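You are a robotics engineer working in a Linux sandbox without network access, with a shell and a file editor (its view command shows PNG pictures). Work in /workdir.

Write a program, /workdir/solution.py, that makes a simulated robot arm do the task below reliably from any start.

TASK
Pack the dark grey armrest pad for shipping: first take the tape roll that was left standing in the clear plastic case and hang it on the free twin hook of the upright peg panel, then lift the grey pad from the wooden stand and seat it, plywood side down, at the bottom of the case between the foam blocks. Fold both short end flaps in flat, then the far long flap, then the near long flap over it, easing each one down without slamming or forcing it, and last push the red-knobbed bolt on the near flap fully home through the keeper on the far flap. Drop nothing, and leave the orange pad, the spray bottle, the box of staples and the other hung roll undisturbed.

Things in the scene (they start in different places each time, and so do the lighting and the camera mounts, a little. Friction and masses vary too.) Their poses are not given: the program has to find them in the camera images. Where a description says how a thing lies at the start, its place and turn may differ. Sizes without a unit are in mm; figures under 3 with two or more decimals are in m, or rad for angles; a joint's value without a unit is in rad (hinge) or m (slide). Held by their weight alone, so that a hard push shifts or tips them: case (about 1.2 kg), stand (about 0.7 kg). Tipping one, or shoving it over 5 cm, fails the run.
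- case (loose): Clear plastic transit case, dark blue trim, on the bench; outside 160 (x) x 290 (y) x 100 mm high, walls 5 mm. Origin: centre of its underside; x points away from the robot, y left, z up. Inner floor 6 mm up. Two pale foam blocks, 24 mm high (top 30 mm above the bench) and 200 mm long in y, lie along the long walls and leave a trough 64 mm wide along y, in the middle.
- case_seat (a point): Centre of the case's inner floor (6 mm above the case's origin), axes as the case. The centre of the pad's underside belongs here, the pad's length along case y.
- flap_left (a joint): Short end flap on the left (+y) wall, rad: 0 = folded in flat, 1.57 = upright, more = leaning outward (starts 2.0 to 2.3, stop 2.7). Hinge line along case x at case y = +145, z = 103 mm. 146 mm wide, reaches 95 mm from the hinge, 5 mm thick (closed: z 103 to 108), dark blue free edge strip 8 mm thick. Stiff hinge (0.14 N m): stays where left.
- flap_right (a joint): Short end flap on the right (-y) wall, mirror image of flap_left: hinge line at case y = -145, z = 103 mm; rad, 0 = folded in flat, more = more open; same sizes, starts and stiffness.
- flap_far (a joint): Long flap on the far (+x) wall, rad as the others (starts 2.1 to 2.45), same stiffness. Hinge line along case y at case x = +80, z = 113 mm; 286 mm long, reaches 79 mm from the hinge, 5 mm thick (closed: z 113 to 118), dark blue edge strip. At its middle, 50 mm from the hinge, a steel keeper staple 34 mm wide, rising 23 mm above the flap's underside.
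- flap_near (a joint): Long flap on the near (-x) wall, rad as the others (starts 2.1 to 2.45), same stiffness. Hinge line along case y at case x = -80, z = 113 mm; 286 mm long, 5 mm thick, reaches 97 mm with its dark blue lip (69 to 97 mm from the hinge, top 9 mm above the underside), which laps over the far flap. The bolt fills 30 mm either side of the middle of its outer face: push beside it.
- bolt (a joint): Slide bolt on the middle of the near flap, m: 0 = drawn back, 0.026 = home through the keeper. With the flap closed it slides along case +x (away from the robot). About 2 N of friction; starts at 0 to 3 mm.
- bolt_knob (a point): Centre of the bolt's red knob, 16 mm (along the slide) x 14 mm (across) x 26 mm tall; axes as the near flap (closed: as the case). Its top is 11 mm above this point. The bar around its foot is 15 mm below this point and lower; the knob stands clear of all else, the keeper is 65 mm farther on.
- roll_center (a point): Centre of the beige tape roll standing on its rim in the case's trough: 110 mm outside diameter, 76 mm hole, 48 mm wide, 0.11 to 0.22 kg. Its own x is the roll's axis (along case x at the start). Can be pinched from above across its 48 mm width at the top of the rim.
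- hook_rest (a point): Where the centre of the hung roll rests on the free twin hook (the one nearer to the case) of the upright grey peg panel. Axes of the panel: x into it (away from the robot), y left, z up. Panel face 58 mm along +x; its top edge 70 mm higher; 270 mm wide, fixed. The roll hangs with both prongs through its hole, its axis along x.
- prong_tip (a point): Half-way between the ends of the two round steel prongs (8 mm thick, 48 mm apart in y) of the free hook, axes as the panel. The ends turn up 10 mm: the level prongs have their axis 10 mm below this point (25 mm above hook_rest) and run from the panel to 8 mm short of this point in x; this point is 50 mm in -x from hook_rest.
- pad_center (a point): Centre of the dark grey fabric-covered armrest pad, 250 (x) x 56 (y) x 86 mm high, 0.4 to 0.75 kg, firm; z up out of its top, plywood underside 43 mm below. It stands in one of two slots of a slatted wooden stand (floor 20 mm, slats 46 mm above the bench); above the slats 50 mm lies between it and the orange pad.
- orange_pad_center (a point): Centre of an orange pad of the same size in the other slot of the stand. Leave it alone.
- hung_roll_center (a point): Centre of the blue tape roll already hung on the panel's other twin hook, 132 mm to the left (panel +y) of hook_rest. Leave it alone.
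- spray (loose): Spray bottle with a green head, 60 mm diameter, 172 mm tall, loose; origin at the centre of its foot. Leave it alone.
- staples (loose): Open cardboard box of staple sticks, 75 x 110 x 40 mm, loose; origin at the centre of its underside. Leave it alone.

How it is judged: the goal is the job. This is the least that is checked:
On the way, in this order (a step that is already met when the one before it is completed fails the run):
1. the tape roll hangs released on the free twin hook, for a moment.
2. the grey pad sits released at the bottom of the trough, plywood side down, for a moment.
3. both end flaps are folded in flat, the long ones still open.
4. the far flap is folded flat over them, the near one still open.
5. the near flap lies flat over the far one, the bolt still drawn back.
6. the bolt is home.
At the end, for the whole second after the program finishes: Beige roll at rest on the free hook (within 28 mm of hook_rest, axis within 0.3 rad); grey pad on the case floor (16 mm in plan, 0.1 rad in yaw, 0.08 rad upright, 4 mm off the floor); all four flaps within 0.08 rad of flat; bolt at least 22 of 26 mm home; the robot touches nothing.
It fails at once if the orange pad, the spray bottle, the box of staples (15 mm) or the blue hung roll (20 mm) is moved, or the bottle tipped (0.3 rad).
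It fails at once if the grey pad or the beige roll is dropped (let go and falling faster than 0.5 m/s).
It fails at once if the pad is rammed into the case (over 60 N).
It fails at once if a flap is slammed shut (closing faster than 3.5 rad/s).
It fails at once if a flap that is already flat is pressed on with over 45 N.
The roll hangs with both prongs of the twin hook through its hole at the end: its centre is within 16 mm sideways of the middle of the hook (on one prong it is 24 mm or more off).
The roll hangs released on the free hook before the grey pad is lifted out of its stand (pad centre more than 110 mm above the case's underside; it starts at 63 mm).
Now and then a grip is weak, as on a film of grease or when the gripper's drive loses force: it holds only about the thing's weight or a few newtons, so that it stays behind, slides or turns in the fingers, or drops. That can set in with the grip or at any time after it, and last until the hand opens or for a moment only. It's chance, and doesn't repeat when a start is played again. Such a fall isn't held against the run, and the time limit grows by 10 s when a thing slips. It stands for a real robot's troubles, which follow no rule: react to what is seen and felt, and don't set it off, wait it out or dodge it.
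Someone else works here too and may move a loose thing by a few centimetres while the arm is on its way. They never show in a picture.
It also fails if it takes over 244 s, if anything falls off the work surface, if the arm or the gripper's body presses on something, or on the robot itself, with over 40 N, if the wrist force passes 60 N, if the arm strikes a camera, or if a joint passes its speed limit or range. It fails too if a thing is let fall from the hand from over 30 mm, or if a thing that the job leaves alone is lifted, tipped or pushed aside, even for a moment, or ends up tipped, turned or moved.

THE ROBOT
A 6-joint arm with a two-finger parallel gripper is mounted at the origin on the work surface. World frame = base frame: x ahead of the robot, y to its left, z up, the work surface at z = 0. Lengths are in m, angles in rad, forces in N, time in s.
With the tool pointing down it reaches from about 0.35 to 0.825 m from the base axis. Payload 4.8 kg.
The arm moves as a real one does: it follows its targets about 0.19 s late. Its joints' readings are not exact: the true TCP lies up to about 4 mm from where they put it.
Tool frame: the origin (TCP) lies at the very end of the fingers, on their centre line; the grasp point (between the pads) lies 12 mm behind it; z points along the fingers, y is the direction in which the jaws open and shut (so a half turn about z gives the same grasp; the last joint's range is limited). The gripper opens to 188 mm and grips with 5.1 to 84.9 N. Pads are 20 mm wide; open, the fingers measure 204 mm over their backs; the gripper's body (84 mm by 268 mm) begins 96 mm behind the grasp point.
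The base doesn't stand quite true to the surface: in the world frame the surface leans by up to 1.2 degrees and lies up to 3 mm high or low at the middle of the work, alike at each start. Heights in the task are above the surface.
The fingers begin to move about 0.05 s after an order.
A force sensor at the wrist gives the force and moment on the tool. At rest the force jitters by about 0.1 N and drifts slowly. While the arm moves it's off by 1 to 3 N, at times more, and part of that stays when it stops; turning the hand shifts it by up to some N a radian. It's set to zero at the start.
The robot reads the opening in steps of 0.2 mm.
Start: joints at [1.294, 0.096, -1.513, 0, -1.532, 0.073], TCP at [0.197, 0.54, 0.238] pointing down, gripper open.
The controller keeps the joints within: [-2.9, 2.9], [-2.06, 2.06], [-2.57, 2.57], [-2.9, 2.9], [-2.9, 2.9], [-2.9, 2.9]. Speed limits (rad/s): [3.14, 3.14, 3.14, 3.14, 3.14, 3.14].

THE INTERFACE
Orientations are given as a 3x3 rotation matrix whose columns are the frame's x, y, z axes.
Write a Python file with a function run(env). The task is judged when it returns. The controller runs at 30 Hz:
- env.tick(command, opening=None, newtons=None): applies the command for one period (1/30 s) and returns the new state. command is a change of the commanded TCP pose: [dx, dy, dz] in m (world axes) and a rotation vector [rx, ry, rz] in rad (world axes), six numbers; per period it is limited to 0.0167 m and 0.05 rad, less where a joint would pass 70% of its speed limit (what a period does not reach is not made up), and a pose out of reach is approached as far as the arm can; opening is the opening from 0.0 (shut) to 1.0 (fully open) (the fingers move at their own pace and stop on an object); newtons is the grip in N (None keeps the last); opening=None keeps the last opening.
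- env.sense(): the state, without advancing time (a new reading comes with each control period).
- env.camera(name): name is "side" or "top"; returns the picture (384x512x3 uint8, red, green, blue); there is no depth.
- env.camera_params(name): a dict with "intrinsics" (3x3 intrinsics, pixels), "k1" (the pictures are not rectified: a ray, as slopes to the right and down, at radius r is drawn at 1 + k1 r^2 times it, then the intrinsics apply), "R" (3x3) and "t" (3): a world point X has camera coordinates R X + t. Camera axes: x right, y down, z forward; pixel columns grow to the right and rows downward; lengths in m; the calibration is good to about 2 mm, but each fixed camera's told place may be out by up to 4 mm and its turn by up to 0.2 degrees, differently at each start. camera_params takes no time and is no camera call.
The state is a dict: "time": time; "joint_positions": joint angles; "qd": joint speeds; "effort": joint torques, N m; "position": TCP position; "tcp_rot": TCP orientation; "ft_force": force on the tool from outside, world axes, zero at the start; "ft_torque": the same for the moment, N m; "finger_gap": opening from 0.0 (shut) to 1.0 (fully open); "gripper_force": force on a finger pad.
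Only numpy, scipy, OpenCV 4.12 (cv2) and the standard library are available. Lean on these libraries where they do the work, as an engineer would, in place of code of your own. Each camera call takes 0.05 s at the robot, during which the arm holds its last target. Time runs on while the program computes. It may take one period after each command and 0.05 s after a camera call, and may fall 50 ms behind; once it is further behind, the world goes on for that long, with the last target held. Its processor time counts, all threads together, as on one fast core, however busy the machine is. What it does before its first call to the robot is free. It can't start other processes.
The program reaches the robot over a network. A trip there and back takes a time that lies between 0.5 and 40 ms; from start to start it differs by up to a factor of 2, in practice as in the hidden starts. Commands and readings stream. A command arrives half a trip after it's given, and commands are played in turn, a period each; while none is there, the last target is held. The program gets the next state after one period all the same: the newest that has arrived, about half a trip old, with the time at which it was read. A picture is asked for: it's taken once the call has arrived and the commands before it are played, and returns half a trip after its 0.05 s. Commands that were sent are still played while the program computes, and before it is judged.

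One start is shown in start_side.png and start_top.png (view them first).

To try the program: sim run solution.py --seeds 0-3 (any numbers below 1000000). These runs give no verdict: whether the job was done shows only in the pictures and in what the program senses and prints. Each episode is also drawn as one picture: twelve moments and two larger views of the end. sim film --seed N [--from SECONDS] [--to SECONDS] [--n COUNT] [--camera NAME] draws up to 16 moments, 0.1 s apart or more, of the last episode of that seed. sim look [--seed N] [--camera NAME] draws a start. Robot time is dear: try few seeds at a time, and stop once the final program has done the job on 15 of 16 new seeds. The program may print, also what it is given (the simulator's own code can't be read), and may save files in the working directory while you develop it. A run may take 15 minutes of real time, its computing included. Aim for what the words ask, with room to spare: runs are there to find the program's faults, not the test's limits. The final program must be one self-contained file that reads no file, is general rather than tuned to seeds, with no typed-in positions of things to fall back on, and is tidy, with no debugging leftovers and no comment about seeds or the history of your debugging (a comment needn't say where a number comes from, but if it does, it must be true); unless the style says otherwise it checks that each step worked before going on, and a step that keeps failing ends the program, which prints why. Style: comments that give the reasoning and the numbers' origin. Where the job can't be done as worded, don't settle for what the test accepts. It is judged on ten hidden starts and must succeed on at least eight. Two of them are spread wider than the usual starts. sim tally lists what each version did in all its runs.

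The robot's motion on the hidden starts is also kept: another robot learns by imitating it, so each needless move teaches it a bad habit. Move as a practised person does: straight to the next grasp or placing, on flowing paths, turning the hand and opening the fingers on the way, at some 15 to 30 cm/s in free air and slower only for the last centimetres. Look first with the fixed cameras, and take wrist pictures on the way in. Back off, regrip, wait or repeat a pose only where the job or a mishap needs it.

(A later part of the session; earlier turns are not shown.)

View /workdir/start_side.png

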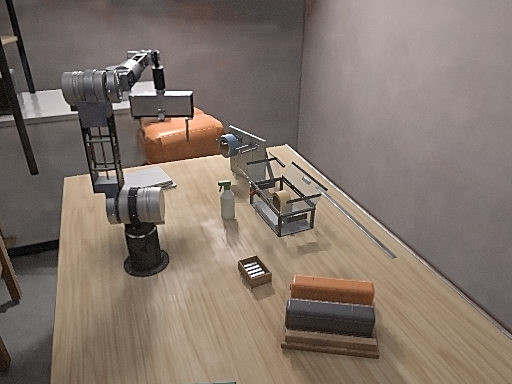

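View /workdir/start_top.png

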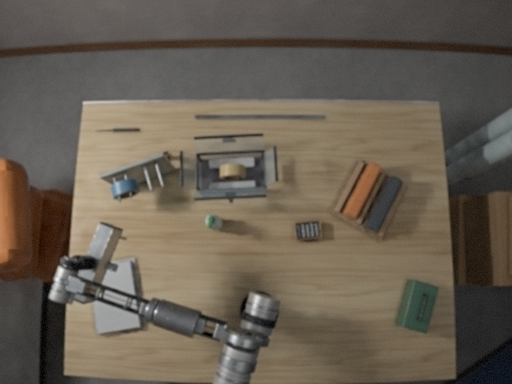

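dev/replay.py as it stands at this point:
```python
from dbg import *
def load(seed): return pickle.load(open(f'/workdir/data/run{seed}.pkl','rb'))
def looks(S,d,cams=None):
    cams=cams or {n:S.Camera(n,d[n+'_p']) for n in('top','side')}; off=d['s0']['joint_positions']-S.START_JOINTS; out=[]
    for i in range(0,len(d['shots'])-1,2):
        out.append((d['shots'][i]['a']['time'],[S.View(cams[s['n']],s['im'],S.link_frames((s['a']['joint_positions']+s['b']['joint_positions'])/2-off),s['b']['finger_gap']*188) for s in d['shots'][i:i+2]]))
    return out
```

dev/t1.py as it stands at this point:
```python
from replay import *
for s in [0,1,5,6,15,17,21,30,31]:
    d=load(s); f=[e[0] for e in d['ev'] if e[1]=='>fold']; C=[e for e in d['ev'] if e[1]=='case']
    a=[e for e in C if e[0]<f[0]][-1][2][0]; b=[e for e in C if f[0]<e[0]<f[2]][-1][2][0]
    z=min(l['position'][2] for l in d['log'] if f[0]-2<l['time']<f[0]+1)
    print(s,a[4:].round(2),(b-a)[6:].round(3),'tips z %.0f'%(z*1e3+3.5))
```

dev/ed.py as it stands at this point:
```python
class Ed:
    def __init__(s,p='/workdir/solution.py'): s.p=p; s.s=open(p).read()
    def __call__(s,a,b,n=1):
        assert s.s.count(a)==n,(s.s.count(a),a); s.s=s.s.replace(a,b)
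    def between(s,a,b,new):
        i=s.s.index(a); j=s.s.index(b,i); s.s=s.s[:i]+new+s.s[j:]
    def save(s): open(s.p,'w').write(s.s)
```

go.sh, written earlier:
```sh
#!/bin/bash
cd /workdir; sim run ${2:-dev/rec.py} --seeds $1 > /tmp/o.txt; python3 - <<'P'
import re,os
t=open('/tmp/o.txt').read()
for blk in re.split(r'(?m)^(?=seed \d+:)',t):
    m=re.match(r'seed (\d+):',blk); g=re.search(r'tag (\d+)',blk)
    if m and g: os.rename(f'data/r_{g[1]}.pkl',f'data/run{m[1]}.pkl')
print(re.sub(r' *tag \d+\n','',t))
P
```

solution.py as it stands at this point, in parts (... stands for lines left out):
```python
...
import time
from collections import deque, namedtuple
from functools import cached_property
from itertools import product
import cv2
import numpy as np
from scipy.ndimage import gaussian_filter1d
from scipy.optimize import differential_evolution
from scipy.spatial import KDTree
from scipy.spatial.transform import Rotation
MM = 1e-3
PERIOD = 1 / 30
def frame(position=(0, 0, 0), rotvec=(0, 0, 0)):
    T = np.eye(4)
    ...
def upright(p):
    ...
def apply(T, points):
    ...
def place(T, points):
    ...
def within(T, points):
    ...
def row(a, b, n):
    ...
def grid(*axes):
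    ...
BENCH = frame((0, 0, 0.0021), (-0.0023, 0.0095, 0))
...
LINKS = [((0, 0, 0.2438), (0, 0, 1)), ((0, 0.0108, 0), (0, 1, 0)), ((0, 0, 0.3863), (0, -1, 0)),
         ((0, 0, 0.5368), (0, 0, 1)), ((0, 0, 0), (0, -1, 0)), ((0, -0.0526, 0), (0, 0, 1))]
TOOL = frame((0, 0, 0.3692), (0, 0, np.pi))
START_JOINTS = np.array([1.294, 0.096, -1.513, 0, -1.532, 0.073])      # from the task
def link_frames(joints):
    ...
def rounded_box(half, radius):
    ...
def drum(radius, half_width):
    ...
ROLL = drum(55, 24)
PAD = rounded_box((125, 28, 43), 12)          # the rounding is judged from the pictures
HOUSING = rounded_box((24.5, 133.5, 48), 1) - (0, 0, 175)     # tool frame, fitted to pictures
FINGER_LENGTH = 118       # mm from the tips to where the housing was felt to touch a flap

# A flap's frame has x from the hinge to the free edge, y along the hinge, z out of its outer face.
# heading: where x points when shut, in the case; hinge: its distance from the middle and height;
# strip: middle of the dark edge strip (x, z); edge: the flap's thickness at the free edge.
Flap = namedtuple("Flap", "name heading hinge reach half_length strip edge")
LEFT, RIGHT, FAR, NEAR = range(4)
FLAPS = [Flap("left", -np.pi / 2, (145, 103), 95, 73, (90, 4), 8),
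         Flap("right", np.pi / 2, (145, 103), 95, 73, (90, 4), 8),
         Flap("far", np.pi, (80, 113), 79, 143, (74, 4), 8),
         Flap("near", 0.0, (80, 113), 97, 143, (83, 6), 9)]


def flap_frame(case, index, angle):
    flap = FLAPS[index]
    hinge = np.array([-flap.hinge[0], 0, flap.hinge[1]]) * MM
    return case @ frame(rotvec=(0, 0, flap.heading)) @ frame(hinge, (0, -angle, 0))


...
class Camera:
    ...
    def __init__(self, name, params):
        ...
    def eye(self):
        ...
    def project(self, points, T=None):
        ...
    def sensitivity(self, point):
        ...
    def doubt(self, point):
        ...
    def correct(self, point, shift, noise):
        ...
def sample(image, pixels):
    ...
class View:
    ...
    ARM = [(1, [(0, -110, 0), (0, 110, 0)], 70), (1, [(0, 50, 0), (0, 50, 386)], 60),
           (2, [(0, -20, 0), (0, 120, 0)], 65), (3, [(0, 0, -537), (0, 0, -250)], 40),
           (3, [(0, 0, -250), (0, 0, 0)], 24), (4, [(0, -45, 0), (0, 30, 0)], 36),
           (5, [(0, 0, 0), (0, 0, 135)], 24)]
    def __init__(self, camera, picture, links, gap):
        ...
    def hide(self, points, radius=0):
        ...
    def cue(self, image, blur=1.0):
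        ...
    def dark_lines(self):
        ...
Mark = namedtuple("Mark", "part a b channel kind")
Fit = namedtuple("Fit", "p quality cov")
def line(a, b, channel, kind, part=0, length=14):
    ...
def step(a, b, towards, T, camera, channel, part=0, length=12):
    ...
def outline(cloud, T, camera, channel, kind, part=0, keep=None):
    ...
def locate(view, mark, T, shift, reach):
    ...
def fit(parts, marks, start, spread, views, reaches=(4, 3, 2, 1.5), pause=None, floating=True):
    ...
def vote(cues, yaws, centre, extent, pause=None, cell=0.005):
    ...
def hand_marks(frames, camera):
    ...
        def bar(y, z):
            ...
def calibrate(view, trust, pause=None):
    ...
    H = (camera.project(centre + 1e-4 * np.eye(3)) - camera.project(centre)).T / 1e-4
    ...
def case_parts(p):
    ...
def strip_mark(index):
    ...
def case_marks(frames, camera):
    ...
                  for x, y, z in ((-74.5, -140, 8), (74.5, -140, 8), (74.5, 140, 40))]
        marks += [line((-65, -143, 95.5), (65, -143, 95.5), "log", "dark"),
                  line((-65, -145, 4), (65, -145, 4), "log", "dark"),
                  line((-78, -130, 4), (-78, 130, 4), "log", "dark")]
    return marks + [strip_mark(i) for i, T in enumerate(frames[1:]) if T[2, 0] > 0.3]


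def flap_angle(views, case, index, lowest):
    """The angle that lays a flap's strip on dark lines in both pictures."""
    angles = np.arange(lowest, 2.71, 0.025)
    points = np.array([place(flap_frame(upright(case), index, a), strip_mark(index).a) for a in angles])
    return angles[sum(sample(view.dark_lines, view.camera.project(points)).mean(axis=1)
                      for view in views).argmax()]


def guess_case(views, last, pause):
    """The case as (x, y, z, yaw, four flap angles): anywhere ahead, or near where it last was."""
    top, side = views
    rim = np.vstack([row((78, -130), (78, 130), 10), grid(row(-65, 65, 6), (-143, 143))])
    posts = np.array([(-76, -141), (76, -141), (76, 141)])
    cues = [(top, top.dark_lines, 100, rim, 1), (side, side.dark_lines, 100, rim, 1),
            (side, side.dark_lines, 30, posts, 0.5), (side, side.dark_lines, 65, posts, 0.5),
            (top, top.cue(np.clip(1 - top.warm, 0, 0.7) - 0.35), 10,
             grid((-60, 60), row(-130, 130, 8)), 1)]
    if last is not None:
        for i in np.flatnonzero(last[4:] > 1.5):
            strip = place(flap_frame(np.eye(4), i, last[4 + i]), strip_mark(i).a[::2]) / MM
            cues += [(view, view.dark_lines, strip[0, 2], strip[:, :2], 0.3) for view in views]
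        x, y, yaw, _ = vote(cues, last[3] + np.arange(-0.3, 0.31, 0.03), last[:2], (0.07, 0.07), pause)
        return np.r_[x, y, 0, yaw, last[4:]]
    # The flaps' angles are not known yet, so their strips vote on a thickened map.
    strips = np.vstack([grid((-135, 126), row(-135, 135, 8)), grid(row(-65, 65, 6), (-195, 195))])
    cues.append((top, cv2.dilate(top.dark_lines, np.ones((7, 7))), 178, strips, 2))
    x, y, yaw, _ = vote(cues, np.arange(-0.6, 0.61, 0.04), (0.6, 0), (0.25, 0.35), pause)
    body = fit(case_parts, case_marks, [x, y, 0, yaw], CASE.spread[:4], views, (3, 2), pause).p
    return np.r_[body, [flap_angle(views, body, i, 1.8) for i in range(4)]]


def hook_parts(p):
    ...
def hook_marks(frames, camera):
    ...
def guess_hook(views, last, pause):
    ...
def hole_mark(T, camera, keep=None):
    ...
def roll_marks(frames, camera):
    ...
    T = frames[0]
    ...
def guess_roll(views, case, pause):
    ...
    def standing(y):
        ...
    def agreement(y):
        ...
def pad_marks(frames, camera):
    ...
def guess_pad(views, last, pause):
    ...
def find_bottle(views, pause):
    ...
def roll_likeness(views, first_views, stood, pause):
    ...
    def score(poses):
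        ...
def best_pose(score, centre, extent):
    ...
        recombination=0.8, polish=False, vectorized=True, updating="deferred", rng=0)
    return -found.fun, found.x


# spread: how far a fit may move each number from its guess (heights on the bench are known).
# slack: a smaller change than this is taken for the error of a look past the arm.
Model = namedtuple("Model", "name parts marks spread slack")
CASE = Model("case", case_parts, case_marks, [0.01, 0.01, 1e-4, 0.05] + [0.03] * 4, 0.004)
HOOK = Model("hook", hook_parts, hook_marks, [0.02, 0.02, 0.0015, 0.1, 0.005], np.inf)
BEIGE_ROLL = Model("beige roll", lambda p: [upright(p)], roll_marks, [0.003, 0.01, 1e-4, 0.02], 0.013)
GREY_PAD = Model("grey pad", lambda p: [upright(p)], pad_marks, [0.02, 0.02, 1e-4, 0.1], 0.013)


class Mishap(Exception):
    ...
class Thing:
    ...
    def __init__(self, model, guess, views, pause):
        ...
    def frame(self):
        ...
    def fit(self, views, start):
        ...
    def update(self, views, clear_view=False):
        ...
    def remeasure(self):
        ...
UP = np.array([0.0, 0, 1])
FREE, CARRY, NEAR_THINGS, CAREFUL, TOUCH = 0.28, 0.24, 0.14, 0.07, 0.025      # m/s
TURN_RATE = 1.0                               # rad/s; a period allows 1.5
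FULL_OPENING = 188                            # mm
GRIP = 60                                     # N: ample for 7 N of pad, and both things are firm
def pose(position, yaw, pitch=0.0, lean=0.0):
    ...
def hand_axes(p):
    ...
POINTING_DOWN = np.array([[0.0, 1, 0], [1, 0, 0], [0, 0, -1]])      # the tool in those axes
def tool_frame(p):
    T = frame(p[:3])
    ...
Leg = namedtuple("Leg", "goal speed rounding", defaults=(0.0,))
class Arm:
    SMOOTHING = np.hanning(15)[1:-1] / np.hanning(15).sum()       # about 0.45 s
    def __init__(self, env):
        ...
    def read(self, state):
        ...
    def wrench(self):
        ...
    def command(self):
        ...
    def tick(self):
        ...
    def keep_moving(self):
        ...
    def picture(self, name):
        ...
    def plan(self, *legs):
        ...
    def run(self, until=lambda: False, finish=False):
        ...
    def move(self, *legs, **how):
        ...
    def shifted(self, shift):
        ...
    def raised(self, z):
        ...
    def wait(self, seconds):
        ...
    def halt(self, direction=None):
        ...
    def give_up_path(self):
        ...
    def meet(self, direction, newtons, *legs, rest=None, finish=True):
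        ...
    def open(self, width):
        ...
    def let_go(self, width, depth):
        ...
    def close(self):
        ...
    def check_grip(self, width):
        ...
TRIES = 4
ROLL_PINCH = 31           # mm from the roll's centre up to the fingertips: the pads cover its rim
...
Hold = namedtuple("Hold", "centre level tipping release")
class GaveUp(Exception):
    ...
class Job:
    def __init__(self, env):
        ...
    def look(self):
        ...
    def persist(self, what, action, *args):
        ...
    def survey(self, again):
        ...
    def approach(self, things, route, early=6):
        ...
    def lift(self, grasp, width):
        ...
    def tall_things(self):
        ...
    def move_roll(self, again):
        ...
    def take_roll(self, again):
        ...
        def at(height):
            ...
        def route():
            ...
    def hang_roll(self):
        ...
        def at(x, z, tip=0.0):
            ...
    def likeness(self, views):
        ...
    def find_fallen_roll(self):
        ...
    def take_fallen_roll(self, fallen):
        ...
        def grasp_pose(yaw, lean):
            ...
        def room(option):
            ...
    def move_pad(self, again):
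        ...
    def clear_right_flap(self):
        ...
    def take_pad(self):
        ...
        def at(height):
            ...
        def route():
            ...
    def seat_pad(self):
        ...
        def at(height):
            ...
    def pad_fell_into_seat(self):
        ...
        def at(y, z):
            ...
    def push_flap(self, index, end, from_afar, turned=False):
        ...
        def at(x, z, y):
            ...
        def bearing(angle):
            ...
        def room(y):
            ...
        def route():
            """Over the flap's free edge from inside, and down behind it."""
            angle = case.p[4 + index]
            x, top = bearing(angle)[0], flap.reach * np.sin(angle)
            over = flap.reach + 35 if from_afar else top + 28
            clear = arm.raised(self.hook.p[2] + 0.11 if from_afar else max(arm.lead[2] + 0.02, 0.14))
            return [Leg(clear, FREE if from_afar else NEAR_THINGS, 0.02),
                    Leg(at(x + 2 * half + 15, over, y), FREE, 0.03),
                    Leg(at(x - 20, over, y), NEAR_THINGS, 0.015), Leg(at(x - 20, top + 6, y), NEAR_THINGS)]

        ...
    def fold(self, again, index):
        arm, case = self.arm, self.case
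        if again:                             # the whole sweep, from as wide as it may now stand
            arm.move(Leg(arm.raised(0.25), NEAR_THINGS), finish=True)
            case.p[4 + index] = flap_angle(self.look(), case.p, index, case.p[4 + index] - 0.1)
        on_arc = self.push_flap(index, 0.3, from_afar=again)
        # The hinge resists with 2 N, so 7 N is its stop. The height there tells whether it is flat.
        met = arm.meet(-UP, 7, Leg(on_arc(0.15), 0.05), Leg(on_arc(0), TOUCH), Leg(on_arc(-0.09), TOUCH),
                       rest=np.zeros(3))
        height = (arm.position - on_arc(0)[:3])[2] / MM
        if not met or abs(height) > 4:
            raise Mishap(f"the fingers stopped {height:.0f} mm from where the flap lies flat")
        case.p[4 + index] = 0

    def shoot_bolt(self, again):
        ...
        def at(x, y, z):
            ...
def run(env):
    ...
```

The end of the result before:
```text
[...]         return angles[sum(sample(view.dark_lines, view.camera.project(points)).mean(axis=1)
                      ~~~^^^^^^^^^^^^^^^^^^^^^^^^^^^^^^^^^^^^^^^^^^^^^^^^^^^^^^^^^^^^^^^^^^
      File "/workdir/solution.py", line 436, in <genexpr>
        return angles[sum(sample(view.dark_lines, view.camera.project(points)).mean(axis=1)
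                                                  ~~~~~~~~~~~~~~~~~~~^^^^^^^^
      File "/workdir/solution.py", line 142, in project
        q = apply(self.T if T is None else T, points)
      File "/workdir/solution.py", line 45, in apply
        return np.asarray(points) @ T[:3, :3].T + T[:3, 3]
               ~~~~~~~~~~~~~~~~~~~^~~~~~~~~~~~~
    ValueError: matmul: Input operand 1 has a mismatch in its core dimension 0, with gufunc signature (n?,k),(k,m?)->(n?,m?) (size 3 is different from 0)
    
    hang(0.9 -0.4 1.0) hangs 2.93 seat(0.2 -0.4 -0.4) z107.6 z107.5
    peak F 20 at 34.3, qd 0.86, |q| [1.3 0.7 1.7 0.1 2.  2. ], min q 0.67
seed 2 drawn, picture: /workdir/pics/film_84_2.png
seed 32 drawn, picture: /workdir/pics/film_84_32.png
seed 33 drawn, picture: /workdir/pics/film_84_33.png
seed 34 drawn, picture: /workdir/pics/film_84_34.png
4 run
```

```bash
cd /workdir && sim film --seed 34 --from 32.5 --to 36 --n 12 --camera side; cd dev; python3 plot.py 34 26 37
```

View /workdir/pics/film_84_34.png

View /tmp/plot.png

```text
picture: /workdir/pics/part_1_34.png
0.1 calibrate [0. 0.] 0.00
0.2 calibrate [0. 0.] 0.00
0.3 case 588.6 -39.5 -0.0 37.9 2047.5 2117.2 2739.9 2132.3 q0.72
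0.4 hook 476.8 289.8 174.5 307.5 -4.1 q0.84
0.5 beige roll 588.8 0.7 61.0 42.5 q0.81
0.5 >take_roll False
3.8 case 592.8 -37.8 -0.0 34.9 2034.8 2121.0 2823.4 2191.1 q0.80
3.9 case 592.8 -37.8 -0.0 34.9 2034.8 2121.1 2823.4 2191.1 q0.80
3.9 beige roll 590.4 3.2 61.0 36.6 q0.89
4.0 beige roll 587.9 -6.8 61.0 41.4 q0.88
6.2 calibrate [0. 0.] 0.00
6.2 calibrate [0. 0.] 0.00
6.2 case 591.3 -37.3 -0.0 34.3 2031.2 2122.4 2889.5 2189.8 q0.83
6.2 hook 476.5 291.0 173.4 307.5 -4.4 q0.84
6.2 beige roll 588.8 1.9 61.0 43.3 q0.81
6.2 >hang_roll
11.3 >take_pad
11.3 grey pad 526.6 -436.4 63.0 -172.1 q0.76
14.8 grey pad 526.2 -435.7 63.0 -167.3 q0.67
14.8 grey pad 526.3 -435.7 63.0 -167.2 q0.67
15.9 grey pad 525.6 -435.6 63.0 -158.1 q0.67
15.9 grey pad 525.5 -435.6 63.0 -158.7 q0.64
17.4 case 590.0 -38.0 -0.0 34.7 2038.6 2121.3 2889.5 2169.3 q0.88
17.4 case 590.1 -37.9 -0.0 34.7 2038.4 2121.6 2889.5 2169.5 q0.88
17.4 >seat_pad
20.2 case 591.7 -37.4 -0.0 35.3 2029.0 2124.7 2889.5 2195.4 q0.85
20.3 case 591.8 -37.4 -0.0 35.3 2028.9 2124.7 2889.5 2195.5 q0.85
23.4 >fold False 1
24.5 case 589.2 -38.9 -0.0 33.7 2040.6 2117.6 2889.5 2182.4 q0.85
24.5 case 589.2 -38.8 -0.0 33.7 2040.6 2117.6 2889.5 2182.3 q0.85
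28.0 >fold False 0
29.4 case 591.2 -35.8 -0.0 32.4 2039.9 0.0 2889.5 2181.1 q0.89
29.4 case 591.2 -35.7 -0.0 32.4 2039.9 0.0 2889.5 2181.1 q0.89
32.8 >fold False 2
33.7 case 590.3 -36.1 -0.0 37.5 0.0 0.0 2889.5 2186.8 q0.77
33.8 case 590.3 -36.1 -0.0 37.5 0.0 0.0 2889.5 2186.7 q0.78
35.1 >fold True 2
```

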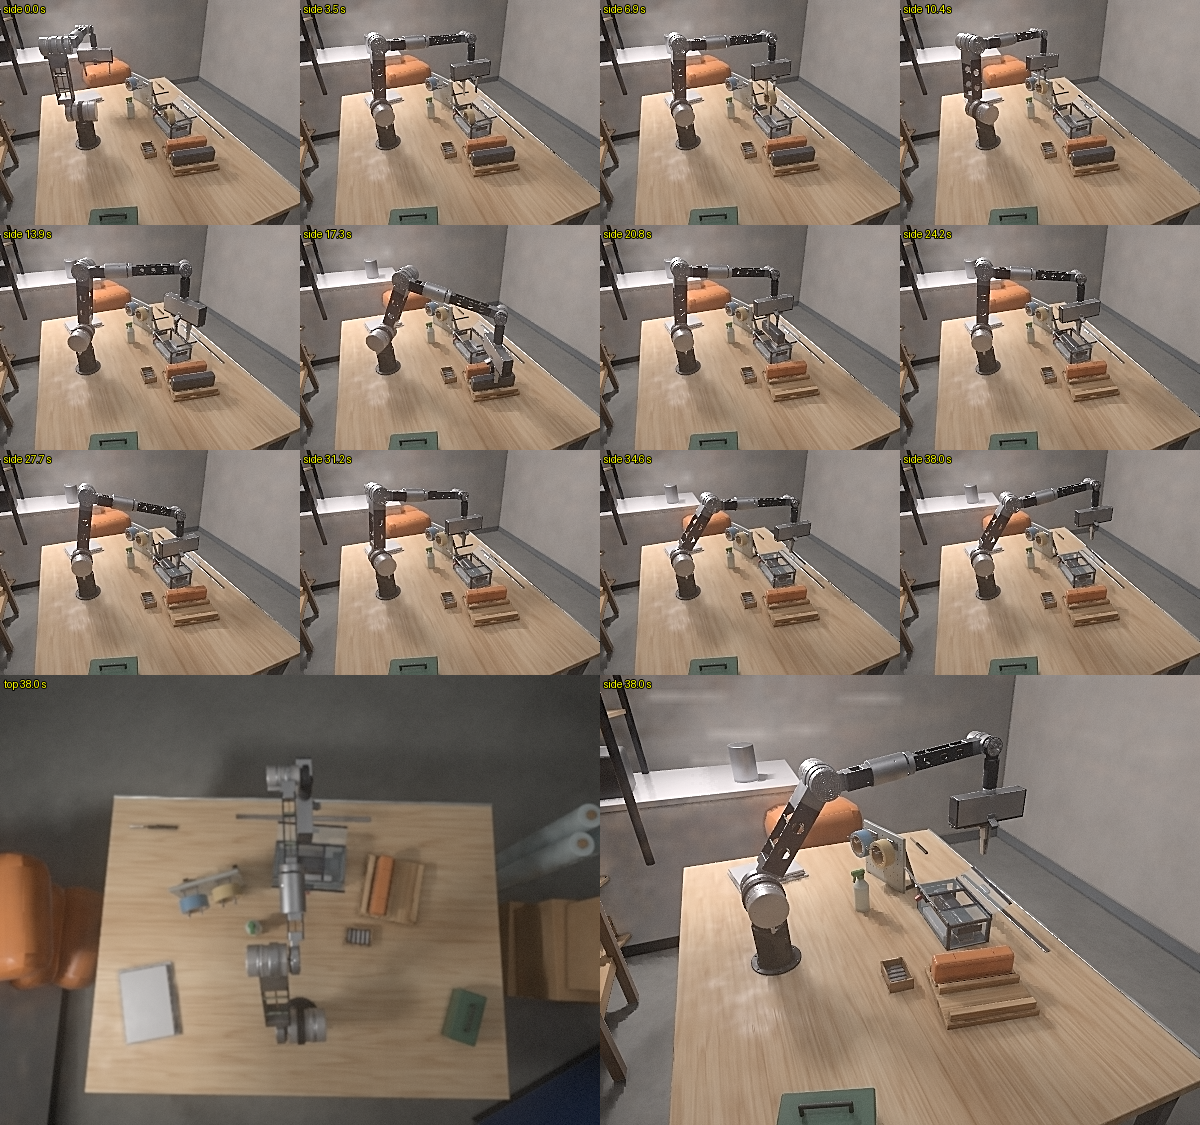

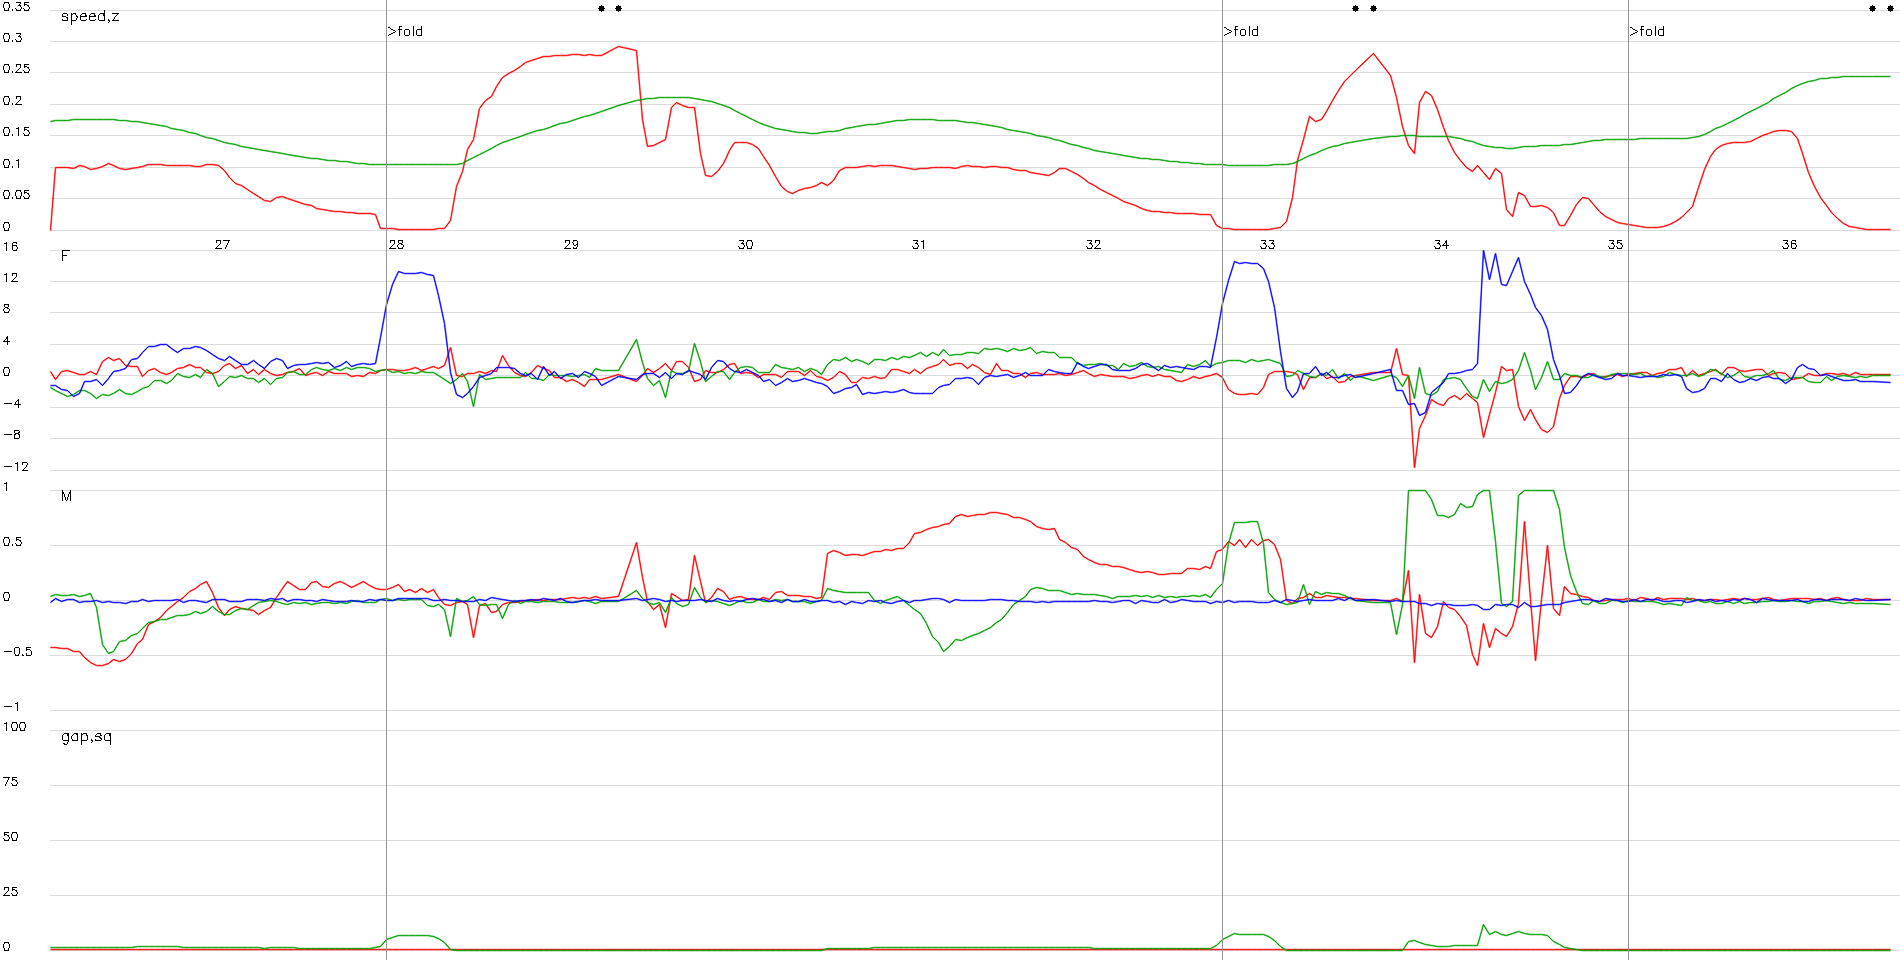

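```bash
cd /workdir/dev && cat > t1.py <<'E'
from replay import *
S=module('/workdir/solution.py'); no=lambda:None
def starts():
    for s in range(24): yield s,static(S,s)
    for s in list(range(30,35))+list(range(100,124)): yield s,looks(S,load(s))[0][1]
A=np.arange(1.8,2.71,0.025); np.set_printoptions(precision=2)
for s,vs in starts():
    [S.calibrate(v,.6) for v in vs]
    g=S.guess_case(vs,None,no); o=[]
    for i in range(4):
        m=S.strip_mark(i); P=np.array([S.place(S.flap_frame(S.upright(g),i,a),m.a) for a in A])
        sc=np.array([S.sample(v.dark_lines,v.camera.project(P)).mean(1) for v in vs])
        k=sc.sum(0).argmax(); k2=(sc.prod(0)).argmax()
        o.append('%.2f %.2f(%.2f %.2f)%s'%(A[k],A[k2],*sc[:,k2],'*' if abs(k-k2)>2 else ' '))
        if s==34 and i==2: keep=sc; kv=vs; kg=g
    print(s,*o)
print(np.c_[A,keep.T].T)
ims=[]
for v in kv:
    c=v.camera.project(S.place(S.upright(kg),(60,0,120))).astype(int); lo=c-[80,60]; Z=5
    ims.append(cv2.warpAffine(np.ascontiguousarray(v.picture[:,:,::-1]),np.array([[Z,0,-lo[0]*Z],[0,Z,-lo[1]*Z]],float),(160*Z,120*Z),flags=cv2.INTER_CUBIC))
sheet(ims,'/tmp/a.png',2)
E
python3 t1.py
```

View /tmp/a.png

```text
0 2.27 2.27(0.35 0.36)  2.27 2.27(0.31 0.36)  2.20 2.20(0.36 0.35)  2.30 2.30(0.36 0.28) 
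1 2.20 2.20(0.36 0.33)  2.10 2.10(0.29 0.29)  2.07 2.07(0.36 0.34)  2.35 2.35(0.33 0.29) 
2 2.15 2.15(0.35 0.36)  2.22 2.22(0.21 0.35)  2.22 2.22(0.36 0.37)  2.40 2.40(0.38 0.37) 
3 2.05 2.05(0.25 0.37)  2.10 2.10(0.33 0.37)  2.40 2.40(0.35 0.36)  2.45 2.45(0.36 0.28) 
4 2.22 2.22(0.34 0.35)  2.05 2.05(0.33 0.35)  2.25 2.25(0.36 0.36)  2.20 2.20(0.34 0.31) 
5 2.25 2.25(0.35 0.35)  2.07 2.07(0.36 0.37)  2.22 2.25(0.35 0.34)  2.30 2.30(0.37 0.26) 
6 2.07 2.07(0.34 0.36)  2.22 2.22(0.36 0.35)  2.25 2.25(0.35 0.37)  2.22 2.22(0.33 0.25) 
7 1.97 1.97(0.33 0.35)  2.22 2.22(0.34 0.35)  2.12 2.12(0.36 0.36)  2.22 2.22(0.29 0.28) 
8 2.10 2.10(0.33 0.36)  2.05 2.05(0.34 0.37)  2.42 2.42(0.36 0.26)  2.45 2.45(0.37 0.35) 
9 2.07 2.07(0.29 0.35)  2.17 2.17(0.35 0.36)  2.22 2.22(0.36 0.34)  2.32 2.35(0.36 0.24) 
10 2.07 2.07(0.31 0.36)  2.15 2.15(0.34 0.37)  2.12 2.12(0.37 0.37)  2.32 2.32(0.37 0.27) 
11 2.02 2.02(0.24 0.35)  2.22 2.22(0.35 0.35)  2.12 2.12(0.36 0.36)  2.12 2.12(0.31 0.26) 
12 2.25 2.25(0.37 0.37)  2.00 2.00(0.35 0.37)  2.25 2.25(0.35 0.33)  2.27 2.27(0.34 0.27) 
13 2.07 2.07(0.33 0.33)  2.00 2.00(0.31 0.36)  2.55 2.55(0.34 0.33)  2.35 2.35(0.35 0.24) 
14 2.02 2.02(0.33 0.35)  2.22 2.22(0.36 0.35)  2.32 2.32(0.36 0.35)  2.17 2.17(0.34 0.33) 
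15 2.02 2.02(0.29 0.30)  2.00 2.00(0.33 0.37)  2.15 2.15(0.35 0.35)  2.30 2.32(0.29 0.25) 
16 2.27 2.27(0.36 0.33)  2.25 2.25(0.34 0.36)  2.25 2.25(0.36 0.32)  2.25 2.25(0.37 0.26) 
17 2.07 2.07(0.34 0.36)  2.15 2.15(0.34 0.37)  2.22 2.22(0.33 0.36)  2.35 2.35(0.35 0.32) 
18 1.97 1.97(0.25 0.35)  2.02 2.02(0.33 0.38)  2.30 2.30(0.36 0.36)  2.15 2.15(0.31 0.31) 
19 2.22 2.22(0.35 0.36)  2.22 2.22(0.35 0.36)  2.20 2.20(0.36 0.36)  2.15 2.17(0.32 0.29) 
20 2.05 2.05(0.32 0.36)  2.17 2.17(0.35 0.36)  2.12 2.12(0.37 0.36)  2.30 2.30(0.37 0.29) 
21 2.05 2.05(0.32 0.34)  2.17 2.17(0.34 0.37)  2.17 2.17(0.36 0.32)  2.10 2.10(0.25 0.28) 
22 2.02 2.02(0.34 0.37)  2.00 2.00(0.37 0.37)  2.30 2.30(0.36 0.11)  2.35 2.35(0.37 0.30) 
23 2.12 2.12(0.35 0.34)  2.22 2.22(0.35 0.36)  2.22 2.22(0.35 0.30)  2.35 2.35(0.36 0.31) 
30 2.02 2.02(0.34 0.33)  2.27 2.27(0.34 0.33)  2.10 2.10(0.36 0.33)  2.42 2.42(0.36 0.28) 
31 2.20 2.20(0.31 0.34)  2.15 2.15(0.37 0.35)  2.32 2.32(0.36 0.33)  2.17 2.17(0.32 0.24) 
32 2.12 2.12(0.36 0.35)  2.05 2.05(0.31 0.37)  2.35 2.35(0.35 0.34)  2.40 2.40(0.37 0.32) 
33 2.25 2.25(0.36 0.36)  2.20 2.20(0.35 0.35)  2.27 2.27(0.36 0.32)  2.35 2.35(0.36 0.29) 
34 2.07 2.07(0.31 0.36)  2.10 2.10(0.32 0.36)  2.70 2.70(0.33 0.20)  2.10 2.12(0.20 0.21) 
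100 2.15 2.15(0.32 0.35)  2.12 2.12(0.33 0.36)  2.17 2.17(0.35 0.36)  2.45 2.45(0.36 0.36) 
101 2.27 2.27(0.37 0.36)  2.17 2.17(0.35 0.36)  2.20 2.20(0.36 0.35)  2.27 2.27(0.34 0.28) 
102 2.07 2.07(0.34 0.34)  2.02 2.02(0.32 0.37)  2.27 2.27(0.34 0.34)  2.37 2.37(0.34 0.34) 
103 2.17 2.17(0.33 0.36)  2.05 2.05(0.34 0.38)  2.37 2.37(0.36 0.37)  2.27 2.27(0.36 0.30) 
104 2.25 2.25(0.36 0.35)  2.02 2.02(0.33 0.38)  2.07 2.07(0.37 0.37)  2.20 2.20(0.33 0.26) 
105 2.20 2.20(0.36 0.35)  2.05 2.05(0.33 0.36)  2.15 2.15(0.37 0.34)  2.30 2.32(0.33 0.31) 
106 2.02 2.02(0.31 0.30)  2.25 2.25(0.37 0.35)  2.10 2.10(0.36 0.34)  2.32 2.32(0.37 0.24) 
107 2.12 2.12(0.34 0.37)  2.00 2.00(0.34 0.38)  2.20 2.20(0.36 0.37)  2.32 2.32(0.35 0.29) 
108 2.25 2.25(0.37 0.35)  2.05 2.07(0.34 0.36)  2.10 2.10(0.36 0.34)  2.17 2.17(0.32 0.29) 
109 2.27 2.27(0.34 0.36)  2.05 2.05(0.34 0.37)  2.10 2.10(0.37 0.37)  2.35 2.35(0.38 0.30) 
110 2.12 2.12(0.34 0.35)  2.05 2.05(0.36 0.37)  2.27 2.27(0.36 0.28)  2.17 2.17(0.32 0.28) 
111 2.12 2.12(0.34 0.34)  2.10 2.10(0.34 0.35)  2.07 2.07(0.36 0.33)  2.20 2.20(0.34 0.25) 
112 2.25 2.25(0.36 0.36)  2.02 2.02(0.32 0.38)  2.37 2.70(0.25 0.12)* 2.25 2.25(0.35 0.33) 
113 2.30 2.30(0.35 0.36)  2.25 2.25(0.33 0.36)  2.20 2.20(0.37 0.37)  2.12 2.12(0.28 0.25) 
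114 2.22 2.22(0.35 0.35)  2.25 2.25(0.32 0.36)  2.10 2.10(0.37 0.36)  2.10 2.10(0.34 0.33) 
115 2.20 2.20(0.34 0.37)  2.00 2.00(0.33 0.36)  2.20 2.20(0.37 0.36)  2.22 2.22(0.33 0.31) 
116 2.15 2.15(0.33 0.34)  2.02 2.02(0.32 0.36)  2.12 2.12(0.34 0.29)  2.35 2.35(0.37 0.29) 
117 2.30 2.30(0.34 0.36)  2.05 2.05(0.31 0.38)  2.30 2.30(0.36 0.34)  2.12 2.12(0.34 0.27) 
118 2.05 2.05(0.35 0.36)  2.20 2.20(0.34 0.37)  2.22 2.22(0.36 0.33)  2.30 2.30(0.36 0.27) 
119 2.07 2.07(0.35 0.35)  2.25 2.25(0.37 0.36)  2.10 2.10(0.35 0.36)  2.42 2.42(0.37 0.34) 
120 2.05 2.05(0.33 0.36)  2.05 2.05(0.32 0.37)  2.20 2.20(0.37 0.36)  2.15 2.15(0.33 0.31) 
121 2.07 2.07(0.34 0.35)  2.02 2.02(0.30 0.37)  2.22 2.22(0.35 0.34)  2.37 2.37(0.35 0.32) 
122 2.15 2.15(0.27 0.35)  2.05 2.05(0.29 0.37)  2.30 2.30(0.34 0.33)  2.20 2.20(0.31 0.30) 
123 2.30 2.30(0.35 0.36)  2.05 2.05(0.31 0.34)  2.25 2.25(0.36 0.34)  2.12 2.15(0.31 0.26) 
[[1.8  1.82 1.85 1.87 1.9  1.92 1.95 1.97 2.   2.02 2.05 2.07 2.1  2.12 2.15 2.17 2.2  2.22 2.25 2.27 2.3  2.32 2.35 2.37 2.4  2.42 2.45 2.47 2.5  2.52 2.55 2.57 2.6  2.62 2.65 2.67 2.7 ]
 [0.03 0.03 0.03 0.03 0.03 0.03 0.02 0.02 0.02 0.02 0.02 0.02 0.03 0.04 0.05 0.07 0.1  0.12 0.15 0.18 0.21 0.24 0.27 0.29 0.31 0.32 0.33 0.33 0.34 0.34 0.34 0.34 0.34 0.33 0.33 0.33 0.33]
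 [0.21 0.2  0.19 0.17 0.16 0.14 0.13 0.12 0.11 0.11 0.1  0.1  0.1  0.1  0.1  0.11 0.11 0.11 0.11 0.11 0.11 0.11 0.11 0.11 0.11 0.11 0.11 0.11 0.11 0.11 0.12 0.13 0.14 0.16 0.17 0.19 0.2 ]]
```

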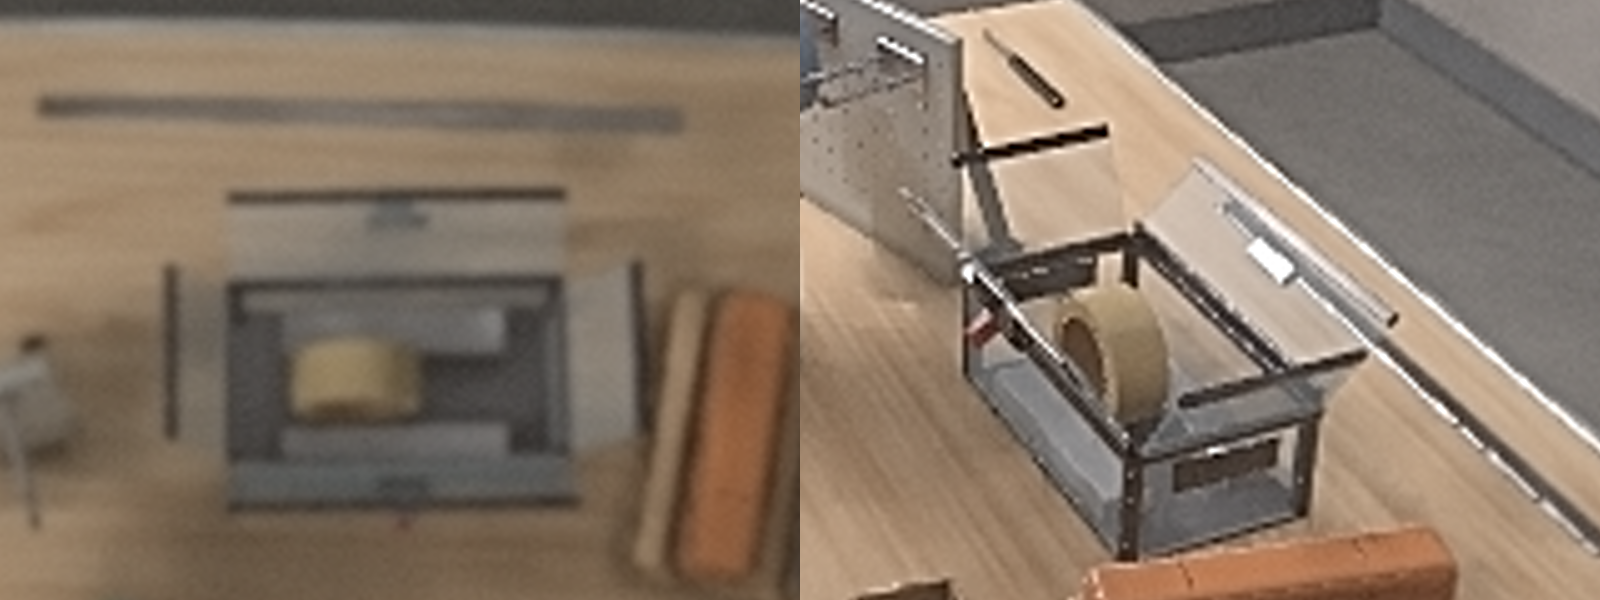

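```bash
cd /workdir/dev && cat > t1.py <<'E'
from replay import *
S=module('/workdir/solution.py'); no=lambda:None
def starts():
    for s in range(24): yield s,static(S,s)
    for s in list(range(30,35))+list(range(100,124)): yield s,looks(S,load(s))[0][1]
A=np.arange(1.8,2.71,0.025); np.set_printoptions(precision=2); ims=[]
for s,vs in starts():
    [S.calibrate(v,.6) for v in vs]
    g=S.guess_case(vs,None,no); o=[]; show=False
    side=vs[1]; K=np.ones((7,7))
    bright=side.cue(np.minimum(cv2.morphologyEx(side.log,cv2.MORPH_TOPHAT,K),0.4),0.8)
    grey=side.cue(np.minimum(cv2.morphologyEx(cv2.GaussianBlur(side.warm,(0,0),.6),cv2.MORPH_BLACKHAT,K),0.4),0.6)
    for i in range(4):
        m=S.strip_mark(i); F=[S.flap_frame(S.upright(g),i,a) for a in A]; P=np.array([S.place(T,m.a) for T in F])
        f=S.FLAPS[i]; E=np.array([S.place(T,S.grid([f.strip[0]],np.outer((-1,1),f.half_length+np.array([20,35,50])).ravel(),[f.strip[1]])) for T in F])
        top=S.sample(vs[0].dark_lines,vs[0].camera.project(P)).mean(1)
        r=[]
        for im in (side.dark_lines,np.maximum(side.dark_lines,grey),np.maximum(side.dark_lines,0.7*bright)):
            sc=top+S.sample(im,side.camera.project(P)).mean(1)-0.4*S.sample(im,side.camera.project(E)).mean(1)-0.5*np.maximum(abs(A-(2.15 if i<2 else 2.275))-0.175,0)
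            r.append(A[sc.argmax()])
        if np.ptp(r+[g[4+i]])>0.06 or (s in(13,22,34,112) and i==2): print(s,i,'%.2f'%g[4+i],np.array(r)); show=i,r
    if show:
        v=side; c=v.camera.project(S.place(S.upright(g),(40,0,140))).astype(int); lo=c-[60,45]; Z=5
        im=cv2.warpAffine(np.ascontiguousarray(v.picture[:,:,::-1]),np.array([[Z,0,-lo[0]*Z],[0,Z,-lo[1]*Z]],float),(120*Z,90*Z),flags=cv2.INTER_CUBIC)
        for a,col in zip(show[1],((0,0,255),(0,255,0),(255,0,0))):
            for p in v.camera.project(S.place(S.flap_frame(S.upright(g),show[0],a),S.strip_mark(show[0]).a))[[0,-1]]: cv2.circle(im,tuple(((p-lo)*Z).astype(int).tolist()),3,col,1)
        ims.append(im)
sheet(ims,'/tmp/a.png',3)
E
python3 t1.py
```

View /tmp/a.png

```text
2 1 2.22 [2.22 2.3  2.22]
3 3 2.45 [2.45 2.37 2.42]
13 2 2.55 [2.45 2.45 2.45]
22 2 2.30 [2.3 2.3 2.3]
34 2 2.70 [2.45 2.45 2.45]
112 2 2.37 [2.37 2.37 2.37]
```

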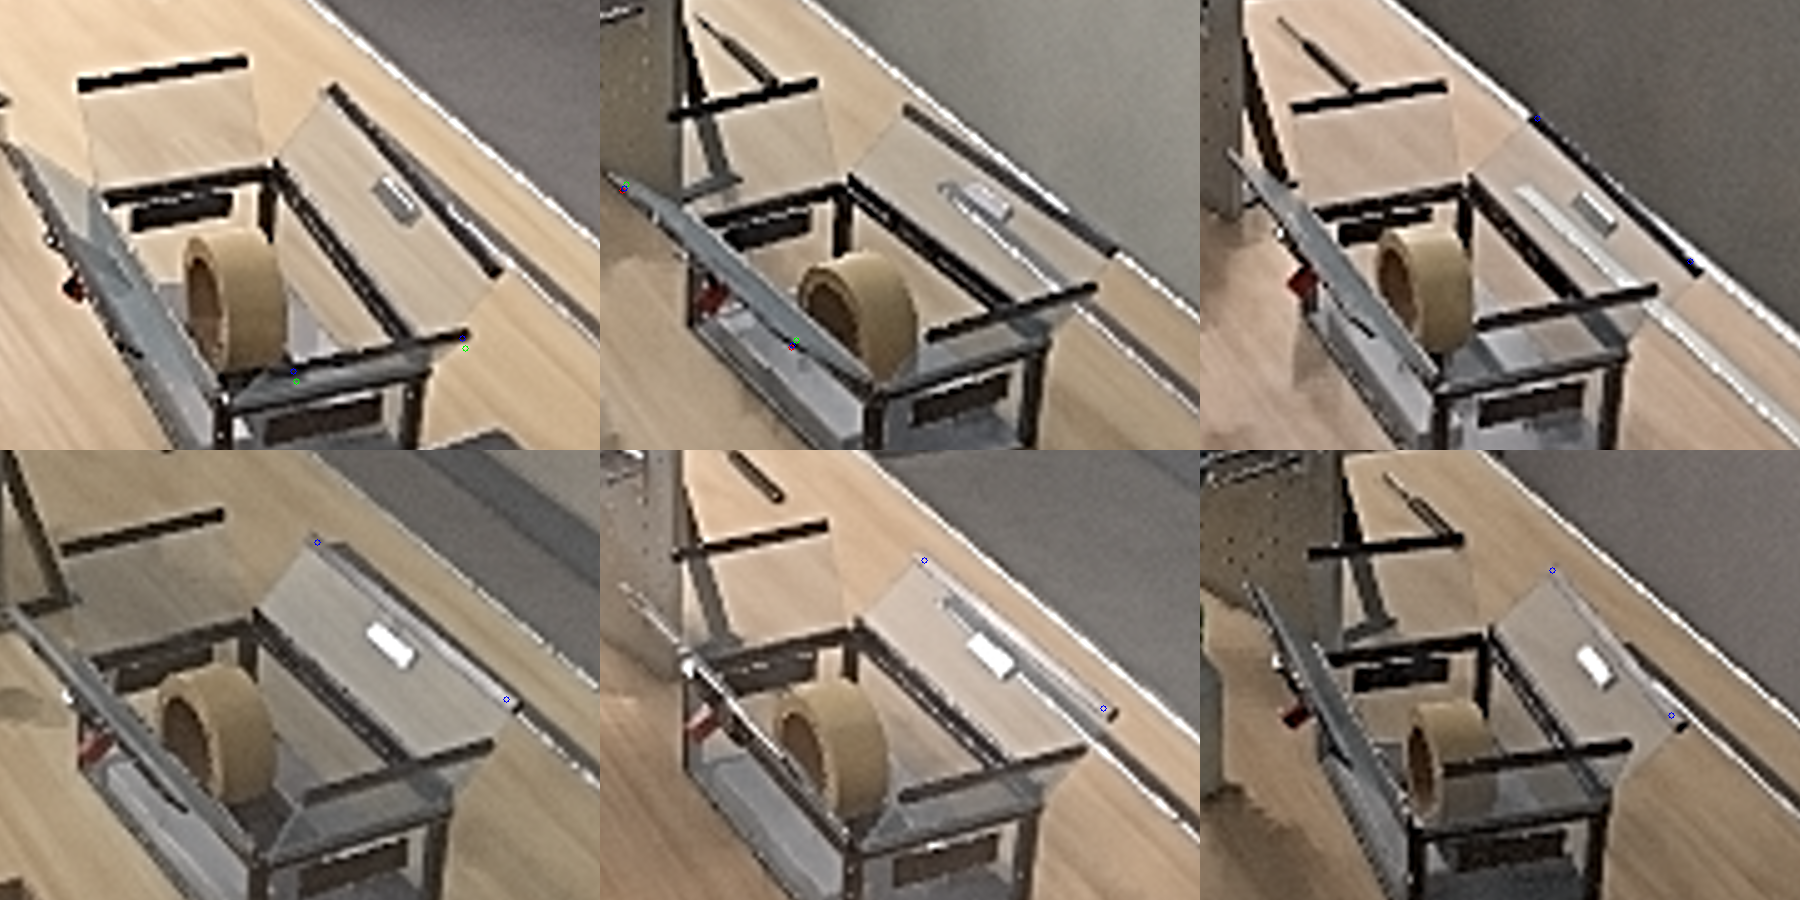

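```bash
cd /workdir/dev && python3 - <<'E'
from ed import Ed
e=Ed()
e.between("def flap_angle(","def guess_case(",'''def flap_angle(views, case, index, likely):
    """The angle that lays an open flap's strip on dark lines in both pictures.

    A strip can glare, and past 2.4 rad it hardly moves in the top picture, so an angle outside
    the `likely` range has to show clearly.
    """
    angles = np.arange(1.6, 2.71, 0.025)
    points = np.array([place(flap_frame(upright(case), index, a), strip_mark(index).a) for a in angles])
    score = sum(sample(view.dark_lines, view.camera.project(points)).mean(axis=1) for view in views)
    return angles[np.argmax(score - 0.6 * abs(angles - np.clip(angles, *likely)))]


''')
e("[flap_angle(views, body, i, 1.8) for i in range(4)]","[flap_angle(views, body, i, flap.starts) for i, flap in enumerate(FLAPS)]")
e.between("# strip: middle of the dark","def flap_frame",'''# strip: middle of the dark edge strip (x, z); edge: the flap's thickness at the free edge;
# starts: the range of angles that it starts in.
Flap = namedtuple("Flap", "name heading hinge reach half_length strip edge starts")
LEFT, RIGHT, FAR, NEAR = range(4)
FLAPS = [Flap("left", -np.pi / 2, (145, 103), 95, 73, (90, 4), 8, (2.0, 2.3)),
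         Flap("right", np.pi / 2, (145, 103), 95, 73, (90, 4), 8, (2.0, 2.3)),
         Flap("far", np.pi, (80, 113), 79, 143, (74, 4), 8, (2.1, 2.45)),
         Flap("near", 0.0, (80, 113), 97, 143, (83, 6), 9, (2.1, 2.45))]


''')
e("case.p, index, case.p[4 + index] - 0.1)","case.p, index, (min(case.p[4 + index], 2.45), 2.7))")
e("            over = flap.reach + 35 if from_afar else top + 28\n","            over = flap.reach + 20            # clear of it at any angle\n")
e("[0.03] * 4, 0.004)","[0.03] * 4, 0.008)")
e.save()
E
cd ..; dev/go.sh 34-37
```

```text
seed 34: ran (51.78 s, 0.05 s of it while the program computed)
  peaks (forces smoothed over 0.04 s; joint_speed as a share of its limit): {'wrist_N': 14.6, 'joint_speed': 0.32}
  printed:
    46.0 s, trying to shoot the bolt: the bolt stopped 3 mm short of home
    Packed in 50.4 s.
    hang(0.9 -0.3 1.0) hangs 2.96 seat(0.2 -0.3 -0.4) z107.6 z107.5 z117.5 z121.6 shoo(-27.7 -0.2 142.8) shoo(-26.1 -0.2 142.8)
    peak F 15 at 32.9, qd 0.93, |q| [1.3 0.6 2.  0.1 2.  2. ], min q 0.64
seed 35: ran (49.52 s, 0.06 s of it while the program computed)
  peaks (forces smoothed over 0.04 s; joint_speed as a share of its limit): {'wrist_N': 15.63, 'joint_speed': 0.33}
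  printed:
    Packed in 48.1 s.
    hang(1.3 -2.6 0.5) hangs 2.99 seat(0.2 -0.4 -0.3) z107.6 z107.6 z117.6 z121.6 shoo(-25.4 0.0 142.5)
    peak F 16 at 34.4, qd 0.93, |q| [1.3 0.7 2.  0.  1.7 1.9], min q 0.53
seed 36: ran (50.58 s)
  peaks (forces smoothed over 0.04 s; joint_speed as a share of its limit): {'wrist_N': 15.33, 'joint_speed': 0.33}
  printed:
    6.2 s: the grip is weak (28 N), taking it anew
    Packed in 49.3 s.
    hang(0.4 -1.5 -1.4) hangs 3.17 seat(0.3 -0.3 -0.5) z107.5 z107.4 z117.6 z121.5 shoo(-24.1 -0.6 142.9)
    peak F 16 at 30.3, qd 0.95, |q| [1.3 0.6 2.  0.  1.7 2. ], min q 0.58
seed 37: ran (48.77 s, 0.05 s of it while the program computed)
  peaks (forces smoothed over 0.04 s; joint_speed as a share of its limit): {'wrist_N': 14.7, 'joint_speed': 0.32}
  printed:
    Packed in 47.4 s.
    hang(0.0 -0.6 0.5) hangs 3.47 seat(0.2 -0.5 -0.5) z107.5 z107.5 z117.6 z121.5 shoo(-25.2 0.4 142.5)
    peak F 15 at 43.4, qd 0.91, |q| [1.3 0.6 2.  0.  1.7 1.9], min q 0.65
seed 34 drawn, picture: /workdir/pics/film_88_34.png
seed 35 drawn, picture: /workdir/pics/film_88_35.png
seed 36 drawn, picture: /workdir/pics/film_88_36.png
seed 37 drawn, picture: /workdir/pics/film_88_37.png
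4 run
```

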